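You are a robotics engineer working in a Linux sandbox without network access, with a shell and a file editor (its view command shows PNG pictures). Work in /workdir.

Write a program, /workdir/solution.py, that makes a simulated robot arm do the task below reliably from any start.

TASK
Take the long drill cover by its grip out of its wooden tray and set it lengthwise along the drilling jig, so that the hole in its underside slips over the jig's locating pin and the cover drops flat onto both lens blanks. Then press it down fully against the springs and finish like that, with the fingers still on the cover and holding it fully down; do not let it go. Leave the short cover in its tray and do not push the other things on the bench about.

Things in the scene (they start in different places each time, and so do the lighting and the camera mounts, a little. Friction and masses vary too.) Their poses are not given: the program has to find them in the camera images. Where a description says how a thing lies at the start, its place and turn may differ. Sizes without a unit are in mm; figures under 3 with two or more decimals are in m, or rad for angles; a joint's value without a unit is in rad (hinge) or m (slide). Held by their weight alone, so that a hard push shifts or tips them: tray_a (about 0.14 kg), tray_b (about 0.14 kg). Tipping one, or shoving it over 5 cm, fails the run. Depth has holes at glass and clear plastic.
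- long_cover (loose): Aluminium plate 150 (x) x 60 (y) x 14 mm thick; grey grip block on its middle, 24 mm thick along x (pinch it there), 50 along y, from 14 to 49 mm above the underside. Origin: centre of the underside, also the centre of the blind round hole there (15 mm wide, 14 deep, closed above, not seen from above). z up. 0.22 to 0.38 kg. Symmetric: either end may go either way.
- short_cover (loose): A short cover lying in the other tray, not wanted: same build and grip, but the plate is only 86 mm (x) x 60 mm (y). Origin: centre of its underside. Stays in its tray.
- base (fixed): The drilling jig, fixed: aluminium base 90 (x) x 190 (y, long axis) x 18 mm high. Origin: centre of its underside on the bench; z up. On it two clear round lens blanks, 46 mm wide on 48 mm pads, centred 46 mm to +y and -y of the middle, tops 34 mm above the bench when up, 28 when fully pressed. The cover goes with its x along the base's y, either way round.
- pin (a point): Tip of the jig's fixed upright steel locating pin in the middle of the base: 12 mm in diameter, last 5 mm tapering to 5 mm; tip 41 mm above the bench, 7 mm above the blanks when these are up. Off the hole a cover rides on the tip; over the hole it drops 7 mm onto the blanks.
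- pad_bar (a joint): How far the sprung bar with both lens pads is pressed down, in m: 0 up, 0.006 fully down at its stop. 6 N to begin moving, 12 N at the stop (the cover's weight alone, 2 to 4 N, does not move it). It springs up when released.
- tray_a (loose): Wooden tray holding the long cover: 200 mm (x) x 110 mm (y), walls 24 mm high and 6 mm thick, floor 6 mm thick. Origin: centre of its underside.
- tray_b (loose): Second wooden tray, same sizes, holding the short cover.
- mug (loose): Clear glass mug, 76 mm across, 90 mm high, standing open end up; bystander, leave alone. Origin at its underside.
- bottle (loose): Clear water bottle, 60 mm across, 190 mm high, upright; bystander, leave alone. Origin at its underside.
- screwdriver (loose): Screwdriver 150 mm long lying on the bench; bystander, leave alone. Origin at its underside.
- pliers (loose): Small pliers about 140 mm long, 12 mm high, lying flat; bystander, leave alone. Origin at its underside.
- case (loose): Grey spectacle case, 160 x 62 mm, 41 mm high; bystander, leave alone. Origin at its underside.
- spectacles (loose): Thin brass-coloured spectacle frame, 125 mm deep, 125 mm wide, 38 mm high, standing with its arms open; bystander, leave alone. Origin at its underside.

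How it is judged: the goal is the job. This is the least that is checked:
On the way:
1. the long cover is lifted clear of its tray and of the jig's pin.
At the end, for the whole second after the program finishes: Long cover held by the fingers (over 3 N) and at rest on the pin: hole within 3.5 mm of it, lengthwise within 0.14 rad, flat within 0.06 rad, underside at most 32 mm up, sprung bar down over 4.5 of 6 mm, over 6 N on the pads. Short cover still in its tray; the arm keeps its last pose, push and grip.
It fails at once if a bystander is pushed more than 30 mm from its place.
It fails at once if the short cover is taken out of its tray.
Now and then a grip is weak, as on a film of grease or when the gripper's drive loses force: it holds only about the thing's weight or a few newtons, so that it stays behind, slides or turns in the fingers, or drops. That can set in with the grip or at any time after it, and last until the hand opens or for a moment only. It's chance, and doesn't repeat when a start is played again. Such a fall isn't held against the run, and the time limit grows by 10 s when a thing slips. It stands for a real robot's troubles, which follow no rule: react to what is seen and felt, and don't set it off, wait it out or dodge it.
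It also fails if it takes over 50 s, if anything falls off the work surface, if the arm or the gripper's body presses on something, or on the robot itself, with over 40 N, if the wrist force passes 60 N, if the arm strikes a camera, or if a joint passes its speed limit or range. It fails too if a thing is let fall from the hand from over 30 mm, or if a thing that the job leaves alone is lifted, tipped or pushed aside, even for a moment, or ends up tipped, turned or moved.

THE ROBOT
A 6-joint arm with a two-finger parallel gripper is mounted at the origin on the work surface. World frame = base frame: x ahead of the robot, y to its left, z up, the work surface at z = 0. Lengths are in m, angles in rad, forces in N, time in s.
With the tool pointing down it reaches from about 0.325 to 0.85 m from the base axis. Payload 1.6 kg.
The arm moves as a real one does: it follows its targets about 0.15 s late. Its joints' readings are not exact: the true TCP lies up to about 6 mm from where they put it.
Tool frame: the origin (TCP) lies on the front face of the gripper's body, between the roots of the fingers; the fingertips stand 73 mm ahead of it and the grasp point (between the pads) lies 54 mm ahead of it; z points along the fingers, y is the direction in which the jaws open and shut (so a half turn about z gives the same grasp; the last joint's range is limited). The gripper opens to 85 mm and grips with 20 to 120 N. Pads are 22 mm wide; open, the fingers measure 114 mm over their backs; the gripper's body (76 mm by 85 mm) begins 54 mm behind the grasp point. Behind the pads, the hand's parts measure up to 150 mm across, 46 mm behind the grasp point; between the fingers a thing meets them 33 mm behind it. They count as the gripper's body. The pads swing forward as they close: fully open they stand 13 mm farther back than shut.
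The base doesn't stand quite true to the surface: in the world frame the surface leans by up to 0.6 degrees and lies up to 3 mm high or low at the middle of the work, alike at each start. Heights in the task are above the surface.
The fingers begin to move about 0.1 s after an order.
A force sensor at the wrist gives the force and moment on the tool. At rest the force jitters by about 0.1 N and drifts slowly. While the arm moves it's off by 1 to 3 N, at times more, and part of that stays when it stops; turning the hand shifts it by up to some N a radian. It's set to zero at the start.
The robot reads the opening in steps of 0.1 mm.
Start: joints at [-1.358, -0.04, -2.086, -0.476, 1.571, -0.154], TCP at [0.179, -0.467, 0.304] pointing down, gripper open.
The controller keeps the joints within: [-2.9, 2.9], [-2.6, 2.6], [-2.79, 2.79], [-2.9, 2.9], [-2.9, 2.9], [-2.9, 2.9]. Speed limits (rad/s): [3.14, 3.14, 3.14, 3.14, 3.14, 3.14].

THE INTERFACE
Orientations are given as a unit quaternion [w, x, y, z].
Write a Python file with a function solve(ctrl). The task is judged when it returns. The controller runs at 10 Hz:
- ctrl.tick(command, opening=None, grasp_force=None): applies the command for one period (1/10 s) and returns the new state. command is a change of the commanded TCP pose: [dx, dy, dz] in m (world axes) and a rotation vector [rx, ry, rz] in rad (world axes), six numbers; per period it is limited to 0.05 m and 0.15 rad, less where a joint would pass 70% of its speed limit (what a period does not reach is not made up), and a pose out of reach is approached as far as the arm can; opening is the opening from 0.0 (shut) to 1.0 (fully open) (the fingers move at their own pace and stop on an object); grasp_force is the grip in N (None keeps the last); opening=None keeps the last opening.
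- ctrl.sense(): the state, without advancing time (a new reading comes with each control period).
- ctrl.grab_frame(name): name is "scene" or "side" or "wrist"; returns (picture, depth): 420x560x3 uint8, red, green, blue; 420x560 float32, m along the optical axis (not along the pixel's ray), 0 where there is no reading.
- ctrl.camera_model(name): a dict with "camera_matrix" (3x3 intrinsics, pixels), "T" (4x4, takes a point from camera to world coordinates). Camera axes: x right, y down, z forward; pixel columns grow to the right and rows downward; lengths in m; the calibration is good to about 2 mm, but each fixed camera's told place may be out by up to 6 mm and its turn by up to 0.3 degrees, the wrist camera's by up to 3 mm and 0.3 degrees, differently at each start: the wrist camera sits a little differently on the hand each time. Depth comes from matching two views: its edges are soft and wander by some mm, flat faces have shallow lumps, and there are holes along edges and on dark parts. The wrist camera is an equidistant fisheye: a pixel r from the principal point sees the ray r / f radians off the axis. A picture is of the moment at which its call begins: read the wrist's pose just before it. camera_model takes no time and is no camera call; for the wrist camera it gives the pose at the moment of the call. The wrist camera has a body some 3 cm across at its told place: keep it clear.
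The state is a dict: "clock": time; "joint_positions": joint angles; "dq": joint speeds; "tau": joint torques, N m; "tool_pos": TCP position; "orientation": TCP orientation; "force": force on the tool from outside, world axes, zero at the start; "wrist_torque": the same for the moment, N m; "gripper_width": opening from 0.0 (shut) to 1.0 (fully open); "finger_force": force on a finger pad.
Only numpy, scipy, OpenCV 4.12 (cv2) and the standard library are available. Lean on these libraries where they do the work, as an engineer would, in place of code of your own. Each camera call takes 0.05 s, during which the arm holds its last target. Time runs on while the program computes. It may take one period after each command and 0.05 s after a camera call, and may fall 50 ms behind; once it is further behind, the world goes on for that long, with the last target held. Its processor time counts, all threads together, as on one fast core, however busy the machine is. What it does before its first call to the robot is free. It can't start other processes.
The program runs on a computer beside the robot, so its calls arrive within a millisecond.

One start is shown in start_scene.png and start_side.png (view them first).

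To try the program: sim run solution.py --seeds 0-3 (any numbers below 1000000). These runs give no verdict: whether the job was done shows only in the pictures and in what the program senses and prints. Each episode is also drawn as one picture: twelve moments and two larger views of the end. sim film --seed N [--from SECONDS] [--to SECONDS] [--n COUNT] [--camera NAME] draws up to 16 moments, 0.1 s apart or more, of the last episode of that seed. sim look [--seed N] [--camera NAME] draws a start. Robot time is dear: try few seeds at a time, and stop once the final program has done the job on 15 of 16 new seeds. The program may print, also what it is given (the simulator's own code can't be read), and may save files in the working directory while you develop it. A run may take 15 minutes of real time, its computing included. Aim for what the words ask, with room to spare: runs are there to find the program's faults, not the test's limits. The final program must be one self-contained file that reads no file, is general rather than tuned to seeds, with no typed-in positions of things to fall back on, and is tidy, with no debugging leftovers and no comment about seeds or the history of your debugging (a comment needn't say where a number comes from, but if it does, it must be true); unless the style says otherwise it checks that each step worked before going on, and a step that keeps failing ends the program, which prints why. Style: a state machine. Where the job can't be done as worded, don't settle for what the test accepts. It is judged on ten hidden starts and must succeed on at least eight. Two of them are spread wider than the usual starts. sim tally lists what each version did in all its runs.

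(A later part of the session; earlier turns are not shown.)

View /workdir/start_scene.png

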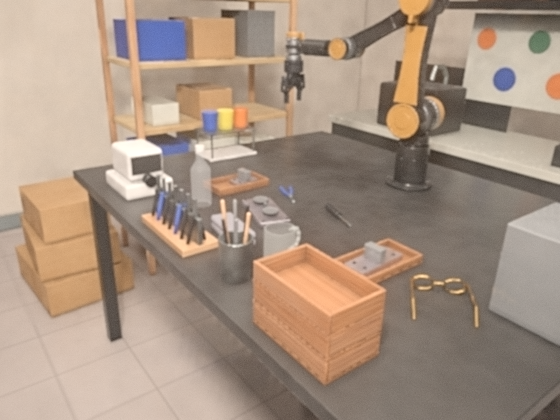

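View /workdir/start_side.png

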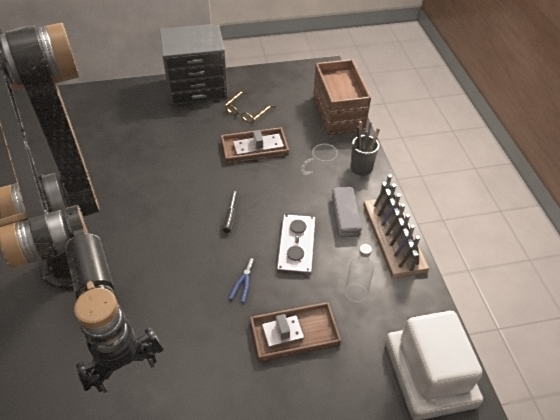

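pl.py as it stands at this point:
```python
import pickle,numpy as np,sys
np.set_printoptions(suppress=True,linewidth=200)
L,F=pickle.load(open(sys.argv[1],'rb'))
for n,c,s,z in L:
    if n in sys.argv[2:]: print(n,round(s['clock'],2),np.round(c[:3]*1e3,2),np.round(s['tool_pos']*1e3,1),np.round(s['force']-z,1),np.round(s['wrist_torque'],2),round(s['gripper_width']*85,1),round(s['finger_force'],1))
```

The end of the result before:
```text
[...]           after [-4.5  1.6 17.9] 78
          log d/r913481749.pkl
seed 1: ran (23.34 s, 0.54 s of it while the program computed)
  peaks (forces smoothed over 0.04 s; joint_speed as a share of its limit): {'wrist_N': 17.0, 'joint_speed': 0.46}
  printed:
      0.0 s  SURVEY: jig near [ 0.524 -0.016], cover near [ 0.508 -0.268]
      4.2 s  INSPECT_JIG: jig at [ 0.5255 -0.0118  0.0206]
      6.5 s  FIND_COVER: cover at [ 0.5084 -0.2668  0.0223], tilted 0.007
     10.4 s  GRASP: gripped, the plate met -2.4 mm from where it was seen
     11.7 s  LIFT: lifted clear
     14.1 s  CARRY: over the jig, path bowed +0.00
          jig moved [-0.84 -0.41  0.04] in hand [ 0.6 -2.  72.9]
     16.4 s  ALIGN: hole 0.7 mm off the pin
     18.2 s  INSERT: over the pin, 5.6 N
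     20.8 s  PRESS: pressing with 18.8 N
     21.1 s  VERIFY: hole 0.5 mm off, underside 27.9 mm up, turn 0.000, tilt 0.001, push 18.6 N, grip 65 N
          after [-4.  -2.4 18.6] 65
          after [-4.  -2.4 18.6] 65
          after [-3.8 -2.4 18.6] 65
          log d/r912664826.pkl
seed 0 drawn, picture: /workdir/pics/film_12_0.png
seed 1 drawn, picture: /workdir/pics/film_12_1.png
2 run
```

```bash
cd /workdir; python3 pl.py d/r913481749.pkl grasp lift insert press verify; python3 pl.py d/r912664826.pkl align insert press
```

View /workdir/pics/film_12_0.png

```text
grasp 6.28 [0. 0. 0.] [ 527.9 -370.8  179.7] [-0.   0.  -0.1] [-0.04 -0.09 -0.01] 85.0 0.0
grasp 6.38 [ 0.98 -2.33 -3.39] [ 528.  -370.8  179.3] [ 0.1 -0.1  0.6] [-0.03 -0.1   0.01] 72.8 0.0
grasp 6.48 [ 2.33 -5.57 -8.08] [ 528.8 -371.2  175.7] [-0.7 -0.   0.4] [-0.01 -0.06  0.  ] 60.5 0.0
grasp 6.58 [ 2.79 -6.64 -9.64] [ 531.9 -374.1  169.8] [-0.4 -0.2  0.4] [-0.   -0.07  0.01] 60.0 0.0
grasp 6.68 [ 2.33 -5.57 -8.08] [ 534.  -380.8  161.4] [ 1.2 -0.3  0.5] [-0.02 -0.09  0.01] 60.0 0.0
grasp 6.78 [ 0.98 -2.33 -3.39] [ 535.6 -387.3  153.4] [ 0.2 -0.8 -0.3] [-0.04 -0.09 -0.01] 60.0 0.0
grasp 6.88 [ 0.01 -0.01 -1.93] [ 535.5 -392.6  148.5] [ 0.9 -0.4  0.5] [-0.05 -0.1   0.  ] 60.0 0.0
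grasp 6.98 [ 0.03 -0.01 -5.1 ] [ 536.4 -393.8  145.8] [ 0.5 -0.3  0.6] [-0.03 -0.1  -0.01] 60.0 0.0
grasp 7.08 [ 0.05 -0.02 -7.21] [ 536.9 -394.2  141.9] [ 0.6 -0.3  0.6] [-0.03 -0.09  0.01] 60.0 0.0
grasp 7.18 [ 0.05 -0.02 -8.26] [ 537.5 -394.7  136.4] [ 0.5 -0.1  0.8] [-0.05 -0.11  0.  ] 60.0 0.0
grasp 7.28 [ 0.05 -0.02 -8.26] [ 537.5 -394.6  128.5] [ 0.8 -0.5  0.1] [-0.04 -0.08  0.  ] 60.0 0.0
grasp 7.38 [ 0.05 -0.02 -7.21] [ 537.3 -394.3  120. ] [ 0.6 -0.4  0.3] [-0.04 -0.09 -0.02] 60.0 0.0
grasp 7.48 [ 0.03 -0.01 -5.1 ] [ 537.3 -394.   112.3] [ 0.7 -0.1 -0.1] [-0.02 -0.11 -0.  ] 60.0 0.0
grasp 7.58 [ 0.01 -0.01 -1.93] [ 537.4 -393.7  106.5] [ 1.  -0.3 -0.4] [-0.02 -0.11  0.  ] 60.0 0.0
grasp 7.68 [0. 0. 0.] [ 537.5 -393.5  103.4] [ 0.3 -0.3 -0. ] [-0.04 -0.11 -0.01] 60.0 0.0
grasp 7.78 [0. 0. 0.] [ 537.6 -393.4  102.5] [ 0.8 -0.1 -0.2] [-0.04 -0.11  0.  ] 46.9 0.0
grasp 7.88 [0. 0. 0.] [ 537.7 -393.4  102.3] [ 0.7 -0.3  0.2] [-0.03 -0.09  0.  ] 36.2 0.0
grasp 7.98 [ 0.  -0.  -0.6] [ 537.7 -393.4  102.3] [-0.   0.  -0.1] [-0.03 -0.1   0.01] 36.0 0.0
grasp 8.08 [ 0.  -0.  -0.6] [ 537.7 -393.4  101.8] [0.1 0.2 0. ] [-0.04 -0.1  -0.  ] 36.0 0.0
grasp 8.18 [ 0.  -0.  -0.6] [ 537.6 -393.3  101.2] [-0.   0.1  0. ] [-0.04 -0.1   0.01] 36.0 0.0
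grasp 8.28 [ 0.  -0.  -0.6] [ 537.6 -393.3  100.5] [-0.1 -0.   0.1] [-0.03 -0.1  -0.01] 36.0 0.0
grasp 8.38 [ 0.  -0.  -0.6] [ 537.6 -393.3   99.9] [-0.4 -0.1  0.3] [-0.04 -0.08  0.01] 36.0 0.0
grasp 8.48 [ 0.  -0.  -0.6] [ 537.6 -393.3   99.3] [-0.2 -0.2  0.3] [-0.05 -0.08  0.01] 36.0 0.0
grasp 8.58 [ 0.  -0.  -0.6] [ 537.6 -393.3   98.7] [-0.2  0.1 -0. ] [-0.03 -0.09  0.01] 36.0 0.0
grasp 8.68 [ 0.  -0.  -0.6] [ 537.6 -393.3   98.1] [-0.3 -0.2 -0.1] [-0.03 -0.1   0.01] 36.0 0.0
grasp 8.78 [ 0.  -0.  -0.6] [ 537.6 -393.3   97.5] [ 0.1 -0.   0. ] [-0.03 -0.08  0.  ] 36.0 0.0
grasp 8.88 [ 0.  -0.  -0.6] [ 537.6 -393.3   96.9] [-0.2  0.  -0.1] [-0.04 -0.11  0.01] 36.0 0.0
grasp 8.98 [ 0.  -0.  -0.6] [ 537.6 -393.3   96.3] [-0.3 -0.3  0.3] [-0.04 -0.07 -0.01] 36.0 0.0
grasp 9.08 [ 0.  -0.  -0.6] [ 537.6 -393.3   95.7] [-0.6 -0.4  0.1] [-0.04 -0.09 -0.01] 36.0 0.0
grasp 9.18 [ 0.  -0.  -0.6] [ 537.6 -393.3   95.1] [-0.3 -0.2  0.2] [-0.04 -0.09 -0.01] 36.0 0.0
grasp 9.28 [ 0.  -0.  -0.6] [ 537.6 -393.3   94.5] [-0.2 -0.2  0.3] [-0.04 -0.09 -0.02] 36.0 0.0
grasp 9.38 [ 0.  -0.  -0.6] [ 537.6 -393.3   93.9] [-0.1 -0.   0.1] [-0.05 -0.1  -0.  ] 36.0 0.0
grasp 9.48 [ 0.  -0.  -0.6] [ 537.6 -393.3   93.3] [-1.2  0.9  3.2] [ 0.19  0.17 -0.03] 36.0 1.7
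grasp 9.58 [-0.08  0.13  1.59] [ 537.7 -393.4   93.3] [-1.3  0.7  3.9] [ 0.13  0.24 -0.03] 36.0 2.0
grasp 9.68 [0. 0. 0.] [ 537.7 -393.4   93.3] [-1.3  0.7  3.9] [ 0.15  0.22 -0.03] 36.0 2.0
grasp 9.78 [0. 0. 0.] [ 537.7 -393.4   93.3] [ 0.1 -0.8  5.1] [-0.12 -0.03  0.01] 36.0 2.6
grasp 9.88 [0. 0. 0.] [ 538.4 -393.1   94.3] [-7.4  1.3 21.1] [0.37 1.69 0.01] 23.3 60.3
grasp 9.98 [0. 0. 0.] [ 538.6 -392.7   94.4] [ 0.  -0.6 10.3] [-0.01  0.34  0.02] 23.1 77.8
grasp 10.08 [0. 0. 0.] [ 538.6 -392.7   94.4] [ 0.1 -0.5 10.1] [-0.    0.31  0.04] 23.1 77.8
grasp 10.18 [0. 0. 0.] [ 538.6 -392.7   94.4] [ 0.1 -0.6 10.1] [0.01 0.3  0.03] 23.1 77.8
lift 10.33 [-0.    0.    2.05] [ 538.6 -392.7   94.4] [ 1.7 -1.7  6.6] [-0.24 -0.04  0.03] 23.1 77.3
lift 10.48 [0.  0.  5.5] [ 537.9 -392.2   94.6] [ 0.3 -0.2 -2.1] [-0.1  -0.18  0.  ] 23.1 74.3
lift 10.63 [-0.   -0.    7.97] [ 537.4 -392.    99.3] [ 0.2 -0.6 -3.2] [-0.02 -0.1  -0.  ] 23.1 74.3
lift 10.78 [ 0.   -0.    9.45] [ 537.4 -392.1  107.6] [-0.8 -0.4 -3.2] [-0.02 -0.09 -0.01] 23.1 74.3
lift 10.93 [-0.    0.    9.94] [ 537.3 -392.1  117.1] [-0.1 -0.5 -3.7] [-0.04 -0.08  0.  ] 23.1 74.3
lift 11.08 [ 0.   -0.    9.45] [ 537.7 -392.5  127.6] [-0.2 -0.5 -3.6] [-0.03 -0.1  -0.  ] 23.1 74.3
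lift 11.23 [0.   0.   7.97] [ 537.7 -392.9  137.3] [-0.4  0.2 -2.9] [-0.05 -0.1  -0.  ] 23.1 74.3
lift 11.38 [0.  0.  5.5] [ 537.7 -393.2  145.4] [-0.3 -0.2 -2.7] [-0.03 -0.09 -0.01] 23.1 74.3
lift 11.53 [0.   0.   2.05] [ 537.6 -393.2  151.1] [-0.2 -0.2 -2.6] [-0.04 -0.09  0.  ] 23.1 74.3
insert 15.88 [ 0.   0.  -0.9] [ 525.4 -132.5  135.7] [0. 0. 0.] [-0.04  0.2   0.05] 23.1 74.6
insert 15.98 [ 0.   0.  -0.9] [ 525.4 -132.5  135. ] [-0.1  0.2 -0. ] [-0.02  0.2   0.04] 23.1 74.6
insert 16.08 [ 0.   0.  -0.9] [ 525.4 -132.5  134.2] [-0.  0. -0.] [-0.03  0.2   0.04] 23.1 74.6
insert 16.18 [ 0.   0.  -0.9] [ 525.4 -132.5  133.3] [-0.3 -0.1  0. ] [-0.05  0.2   0.05] 23.1 74.6
insert 16.28 [ 0.   0.  -0.9] [ 525.4 -132.5  132.4] [-0.4  0.   0. ] [-0.05  0.2   0.02] 23.1 74.6
insert 16.38 [ 0.   0.  -0.9] [ 525.4 -132.5  131.5] [-0.7 -0.1  0.2] [-0.04  0.2   0.04] 23.1 74.6
insert 16.48 [ 0.   0.  -0.9] [ 525.4 -132.5  130.6] [-0.1  0.  -0.1] [-0.03  0.21  0.03] 23.1 74.6
insert 16.58 [ 0.   0.  -0.9] [ 525.4 -132.5  129.7] [-0.3  0.1 -0. ] [-0.05  0.21  0.04] 23.1 74.6
insert 16.68 [ 0.   0.  -0.9] [ 525.4 -132.5  128.8] [-0.6  0.2 -0.1] [-0.03  0.2   0.04] 23.1 74.6
insert 16.78 [ 0.   0.  -0.9] [ 525.4 -132.5  127.9] [-0.4  0.1 -0.1] [-0.03  0.19  0.04] 23.1 74.6
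insert 16.88 [ 0.   0.  -0.9] [ 525.4 -132.5  127. ] [ 0.  -0.1  0.1] [-0.04  0.19  0.04] 23.1 74.6
insert 16.98 [ 0.   0.  -0.9] [ 525.4 -132.5  126.1] [-0.1 -0.1  0.1] [-0.06  0.21  0.02] 23.1 74.6
insert 17.08 [ 0.   0.  -0.9] [ 525.4 -132.5  125.2] [-0.2 -0.1  0.5] [-0.04  0.2   0.02] 23.1 74.6
insert 17.18 [ 0.   0.  -0.9] [ 525.4 -132.5  124.3] [-0.5  0.   0.1] [-0.05  0.21  0.02] 23.1 74.6
insert 17.28 [ 0.   0.  -0.9] [ 525.4 -132.5  123.4] [-0.3 -0.   0. ] [-0.04  0.2   0.04] 23.1 74.6
insert 17.38 [ 0.   0.  -0.9] [ 525.4 -132.5  122.5] [-0.2 -0.3 -0.1] [-0.05  0.2   0.03] 23.1 74.6
insert 17.48 [ 0.   0.  -0.9] [ 525.6 -132.5  122. ] [-3.5  0.5  5.1] [0.25 0.74 0.08] 23.1 75.5
press 17.58 [-0.02  0.   -0.45] [ 525.6 -132.5  121.2] [-3.8  0.7  5.6] [0.23 0.78 0.08] 23.1 75.7
press 17.68 [-0.02  0.01 -0.43] [ 525.6 -132.5  120.6] [-4.2  0.9  6.3] [0.23 0.79 0.07] 23.1 75.8
press 17.78 [-0.03  0.01 -0.41] [ 525.6 -132.5  120.1] [-3.9  0.9  7. ] [0.24 0.77 0.07] 23.1 75.8
press 17.88 [-0.03  0.01 -0.39] [ 525.6 -132.5  119.6] [-3.5  1.   7.4] [0.23 0.7  0.07] 23.1 75.9
press 17.98 [-0.02  0.01 -0.38] [ 525.6 -132.5  119.2] [-3.3  0.8  7.9] [0.2  0.66 0.07] 23.1 76.0
press 18.08 [-0.01  0.   -0.36] [ 525.6 -132.5  118.9] [-3.1  1.   8.3] [0.23 0.7  0.08] 23.1 76.0
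press 18.18 [-0.01  0.   -0.35] [ 525.6 -132.5  118.5] [-3.4  0.8  8.5] [0.24 0.74 0.07] 23.1 76.1
press 18.28 [-0.01  0.   -0.34] [ 525.6 -132.5  118.2] [-3.5  0.9  8.9] [0.24 0.77 0.06] 23.1 76.1
press 18.38 [-0.02  0.01 -0.33] [ 525.6 -132.5  117.9] [-3.7  1.   9.4] [0.26 0.81 0.07] 23.1 76.2
press 18.48 [-0.02  0.01 -0.32] [ 525.6 -132.5  117.6] [-4.   0.8  9.6] [0.27 0.85 0.05] 23.1 76.2
press 18.58 [-0.03  0.01 -0.31] [ 525.6 -132.5  117.3] [-4.1  1.  10.2] [0.29 0.87 0.09] 23.1 76.3
press 18.68 [-0.03  0.01 -0.29] [ 525.6 -132.5  117. ] [-4.3  1.2 10.3] [0.31 0.9  0.07] 23.1 76.3
press 18.78 [-0.04  0.01 -0.29] [ 525.6 -132.5  116.8] [-4.3  1.2 10.6] [0.3  0.93 0.07] 23.1 76.4
press 18.88 [-0.04  0.01 -0.28] [ 525.6 -132.5  116.5] [-4.1  1.1 10.8] [0.3  0.94 0.08] 23.1 76.4
press 18.98 [-0.04  0.01 -0.28] [ 525.6 -132.5  116.3] [-4.2  0.9 10.9] [0.3  0.94 0.05] 23.1 76.5
press 19.08 [-0.03  0.01 -0.27] [ 525.6 -132.5  116.1] [-6.2  1.7 13.9] [0.45 1.36 0.05] 23.1 76.9
press 19.18 [-0.1   0.03 -0.18] [ 525.6 -132.5  116.1] [-8.5  2.7 17.4] [0.66 1.85 0.05] 23.1 77.5
press 19.28 [-0.17  0.05 -0.08] [ 525.6 -132.5  116.1] [-9.1  3.  18.7] [0.71 1.99 0.04] 23.1 77.7
press 19.38 [-0.19  0.06 -0.04] [ 525.5 -132.5  116.1] [-8.1  2.7 18. ] [0.65 1.82 0.04] 23.1 77.7
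press 19.48 [-0.15  0.05 -0.06] [ 525.5 -132.5  116.1] [-6.3  2.1 16.4] [0.56 1.5  0.03] 23.1 77.6
press 19.58 [-0.1   0.03 -0.11] [ 525.4 -132.5  116.1] [-4.6  1.6 15.3] [0.45 1.23 0.04] 23.1 77.4
press 19.68 [-0.05  0.02 -0.14] [ 525.4 -132.4  116.1] [-4.7  1.6 16.1] [0.45 1.24 0.04] 23.1 77.5
press 19.78 [-0.06  0.02 -0.12] [ 525.4 -132.4  116.1] [-5.2  1.8 17.3] [0.52 1.39 0.03] 23.1 77.5
press 19.88 [-0.07  0.03 -0.08] [ 525.4 -132.4  116.1] [-5.8  2.  18.2] [0.57 1.51 0.02] 23.1 77.7
press 19.98 [-0.09  0.03 -0.05] [ 525.4 -132.4  116.1] [-5.8  1.9 18.5] [0.56 1.49 0.02] 23.1 77.7
press 20.08 [-0.09  0.03 -0.04] [ 525.3 -132.4  116.1] [-5.4  1.8 18.3] [0.53 1.42 0.02] 23.1 77.7
verify 20.18 [0. 0. 0.] [ 525.3 -132.4  116.1] [-4.8  1.7 18. ] [0.49 1.31 0.04] 23.1 77.7
verify 20.28 [0. 0. 0.] [ 525.3 -132.4  116.1] [-4.8  1.5 18. ] [0.47 1.31 0.02] 23.1 77.7
verify 20.38 [0. 0. 0.] [ 525.3 -132.4  116.1] [-4.7  1.6 18. ] [0.46 1.28 0.03] 23.1 77.7
align 14.29 [0. 0. 0.] [525.1 -13.9 153.4] [ 4.2 -1.8 -3.6] [ 0.08 -0.01  0.13] 23.1 64.3
align 14.39 [0. 0. 0.] [525.1 -13.6 153.4] [ 4.1 -2.2 -3.9] [0.05 0.01 0.1 ] 23.1 64.3
align 14.49 [0. 0. 0.] [525.1 -13.7 153.4] [ 4.1 -2.2 -3.8] [ 0.03 -0.01  0.1 ] 23.1 64.3
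align 14.64 [-0.04 -0.09 -1.26] [525.2 -13.7 153.6] [-0.1  0.2 -0. ] [ 0.07 -0.01  0.09] 23.1 64.3
align 14.74 [-0.1  -0.23 -3.14] [525.6 -13.8 153.2] [ 0.3 -0.2  0.6] [ 0.02 -0.02  0.12] 23.1 64.3
align 14.84 [-0.13 -0.3  -4.08] [525.3 -13.7 150.5] [0.3 0.3 0.4] [0.04 0.01 0.11] 23.1 64.3
align 14.94 [-0.13 -0.3  -4.08] [525.1 -13.7 146.5] [-0.2 -0.1 -0.1] [0.05 0.   0.12] 23.1 64.3
align 15.04 [-0.1  -0.23 -3.14] [524.8 -14.  142.3] [ 0.2 -0.1 -0.1] [0.05 0.02 0.11] 23.1 64.3
align 15.14 [-0.04 -0.09 -1.26] [524.6 -14.4 138.8] [ 0.1 -0.3  0.1] [0.03 0.   0.1 ] 23.1 64.3
align 15.24 [0. 0. 0.] [524.5 -14.7 136.9] [ 0.3  0.1 -0.5] [0.04 0.02 0.1 ] 23.1 64.3
align 15.34 [0. 0. 0.] [524.5 -14.9 136.4] [ 0.3  0.  -0.4] [0.04 0.01 0.11] 23.1 64.3
align 15.44 [0. 0. 0.] [524.6 -14.9 136.3] [0.3 0.  0. ] [0.04 0.   0.13] 23.1 64.3
align 15.59 [-0.1   0.31  0.08] [524.6 -15.  136.2] [-0.1 -0.  -0.2] [0.03 0.03 0.12] 23.1 64.3
align 15.69 [-0.19  0.58  0.14] [524.5 -14.9 136.2] [-0.   0.  -0.3] [ 0.03 -0.    0.11] 23.1 64.3
align 15.79 [-0.1   0.31  0.08] [524.3 -14.9 136. ] [-0.2  0.1 -0.2] [0.04 0.02 0.11] 23.1 64.3
align 15.89 [0. 0. 0.] [524.2 -14.8 135.9] [-0.4  0.  -0.4] [0.04 0.02 0.11] 23.1 64.3
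align 16.04 [-0.02  0.31  0.16] [524.1 -14.4 135.8] [-0.  -0.1  0.1] [ 0.03 -0.01  0.1 ] 23.1 64.3
align 16.14 [-0.04  0.58  0.3 ] [524.1 -13.9 136. ] [-0.1 -0.3  0.2] [0.05 0.   0.11] 23.1 64.3
align 16.24 [-0.02  0.31  0.16] [524.1 -13.3 136.5] [0.  0.2 0.4] [0.03 0.01 0.1 ] 23.1 64.3
align 16.34 [0. 0. 0.] [524.1 -12.8 136.8] [ 0.1 -0.   0.4] [0.04 0.01 0.12] 23.1 64.3
align 16.44 [0. 0. 0.] [524.1 -12.6 137. ] [ 0.1 -0.1  0.4] [0.03 0.02 0.11] 23.1 64.3
insert 16.59 [ 0.  -0.  -0.9] [524.1 -12.6 137. ] [-0. -0. -0.] [0.04 0.01 0.1 ] 23.1 64.3
insert 16.69 [ 0.  -0.  -0.9] [524.  -12.5 136.9] [-0.2 -0.1 -0. ] [0.03 0.02 0.12] 23.1 64.3
insert 16.79 [ 0.  -0.  -0.9] [524.2 -12.6 136.6] [-0.  -0.1  0.2] [0.03 0.   0.1 ] 23.1 64.3
insert 16.89 [ 0.  -0.  -0.9] [524.1 -12.6 135.4] [0.2 0.1 0. ] [ 0.04 -0.    0.12] 23.1 64.3
insert 16.99 [ 0.  -0.  -0.9] [524.1 -12.6 134.2] [-0.2 -0.   0.2] [0.05 0.   0.11] 23.1 64.3
insert 17.09 [ 0.  -0.  -0.9] [524.1 -12.6 133.2] [ 0.  0. -0.] [0.05 0.01 0.1 ] 23.1 64.3
insert 17.19 [ 0.  -0.  -0.9] [524.1 -12.6 132.1] [ 0.1  0.5 -0.2] [ 0.02 -0.    0.1 ] 23.1 64.3
insert 17.29 [ 0.  -0.  -0.9] [524.1 -12.6 131.2] [ 0.1 -0.   0. ] [ 0.04 -0.    0.11] 23.1 64.3
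insert 17.39 [ 0.  -0.  -0.9] [524.1 -12.5 130.2] [ 0.2 -0.1 -0.3] [0.03 0.   0.1 ] 23.1 64.3
insert 17.49 [ 0.  -0.  -0.9] [524.1 -12.6 129.3] [0.3 0.  0. ] [0.04 0.   0.11] 23.1 64.3
insert 17.59 [ 0.  -0.  -0.9] [524.1 -12.5 128.4] [ 0.2  0.3 -0. ] [0.05 0.01 0.09] 23.1 64.3
insert 17.69 [ 0.  -0.  -0.9] [524.1 -12.5 127.5] [ 0.2  0.4 -0.2] [0.03 0.   0.12] 23.1 64.3
insert 17.79 [ 0.  -0.  -0.9] [524.1 -12.5 126.6] [0.2 0.4 0. ] [0.03 0.02 0.12] 23.1 64.3
insert 17.89 [ 0.  -0.  -0.9] [524.1 -12.8 125.8] [ 0.2 -0.2  0.5] [-0.08  0.01  0.13] 23.1 64.3
insert 17.99 [ 0.  -0.  -0.9] [524.1 -13.2 124.9] [ 0.3 -0.   0.1] [-0.01 -0.06  0.12] 23.1 64.3
insert 18.09 [ 0.  -0.  -0.9] [524.  -13.6 123.9] [ 0.3 -0.1  0. ] [0.04 0.01 0.12] 23.1 64.3
insert 18.19 [ 0.  -0.  -0.9] [524.2 -13.6 123.4] [-2.4 -1.1  5.6] [-0.07  0.52  0.12] 23.1 65.0
press 18.29 [ 0.   -0.   -0.43] [524.4 -13.5 122.7] [-2.4 -2.4  5.9] [-0.3   0.51  0.1 ] 23.1 65.1
press 18.39 [-0.01 -0.01 -0.42] [524.4 -13.4 122.2] [-2.  -2.9  6.5] [-0.4   0.43  0.1 ] 23.1 65.2
press 18.49 [-0.01 -0.01 -0.41] [524.5 -13.3 121.7] [-1.9 -3.6  7. ] [-0.51  0.32  0.1 ] 23.1 65.3
press 18.59 [-0.01 -0.03 -0.39] [524.5 -13.2 121.3] [-1.2 -4.1  7.2] [-0.63  0.21  0.1 ] 23.1 65.3
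press 18.69 [-0.01 -0.04 -0.38] [524.5 -13.2 120.9] [-0.4 -4.7  7.7] [-0.69  0.1   0.09] 23.1 65.3
press 18.79 [-0.   -0.05 -0.37] [524.5 -13.1 120.5] [-0.  -4.9  8. ] [-0.76 -0.01  0.09] 23.1 65.4
press 18.89 [ 0.   -0.06 -0.36] [524.5 -13.1 120.1] [ 0.5 -5.3  8.5] [-0.78 -0.1   0.1 ] 23.1 65.4
press 18.99 [ 0.01 -0.07 -0.35] [524.5 -13.1 119.7] [ 0.3 -5.2  8.8] [-0.77 -0.02  0.1 ] 23.1 65.5
press 19.09 [ 0.   -0.07 -0.34] [524.5 -13.1 119.4] [-0.  -5.4  9.1] [-0.76  0.04  0.1 ] 23.1 65.5
press 19.19 [ 0.   -0.07 -0.33] [524.5 -13.1 119.1] [-0.3 -5.2  9.5] [-0.76  0.08  0.1 ] 23.1 65.6
press 19.29 [-0.   -0.07 -0.32] [524.5 -13.1 118.8] [-0.4 -5.1  9.6] [-0.75  0.13  0.1 ] 23.1 65.7
press 19.39 [-0.   -0.06 -0.31] [524.5 -13.1 118.5] [-0.5 -5.2  9.9] [-0.74  0.15  0.09] 23.1 65.7
press 19.49 [-0.01 -0.07 -0.3 ] [524.5 -13.1 118.2] [-0.2 -4.8 10.3] [-0.68  0.12  0.07] 23.1 65.9
press 19.59 [-0.   -0.06 -0.29] [524.6 -13.1 117.9] [-0.2 -4.7 10.2] [-0.65  0.09  0.1 ] 23.1 66.1
press 19.69 [-0.   -0.05 -0.29] [524.6 -13.1 117.7] [-0.6 -4.6 10.6] [-0.64  0.11  0.08] 23.1 66.4
press 19.79 [-0.01 -0.05 -0.28] [524.7 -13.1 117.5] [-0.1 -4.4 10.4] [-0.61  0.11  0.09] 23.1 66.8
press 19.89 [-0.   -0.04 -0.29] [524.7 -13.1 117.2] [-0.  -4.  10.5] [-0.57  0.05  0.08] 23.1 67.3
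press 19.99 [ 0.   -0.03 -0.29] [524.8 -13.1 117. ] [ 0.2 -4.  10.6] [-0.54 -0.    0.06] 23.1 67.6
press 20.09 [ 0.   -0.03 -0.28] [524.8 -13.1 116.7] [-0.  -3.8 10.5] [-0.53  0.03  0.05] 23.1 67.8
press 20.19 [ 0.   -0.02 -0.29] [524.8 -13.  116.5] [-0.  -3.6 10.8] [-0.51  0.    0.06] 23.1 68.5
press 20.29 [ 0.   -0.02 -0.28] [524.9 -13.  116.3] [-0.9 -3.3 12.4] [-0.45  0.21  0.06] 23.1 69.7
press 20.39 [-0.   -0.01 -0.23] [524.9 -13.  116.2] [-3.  -2.9 15.8] [-0.33  0.64  0.07] 23.1 73.0
press 20.49 [-0.03 -0.03 -0.13] [525.  -13.  116.2] [-4.3 -2.7 17.6] [-0.28  0.88  0.08] 23.1 75.1
press 20.59 [-0.05 -0.03 -0.07] [525.  -13.  116.1] [-4.4 -2.6 18.2] [-0.24  0.88  0.09] 23.2 71.0
press 20.69 [-0.05 -0.03 -0.05] [525.  -13.  116.1] [-4.4 -2.5 18.6] [-0.21  0.89  0.08] 23.2 65.7
press 20.79 [-0.05 -0.03 -0.04] [525.  -13.  116.1] [-4.3 -2.4 18.8] [-0.21  0.87  0.07] 23.2 65.5
```

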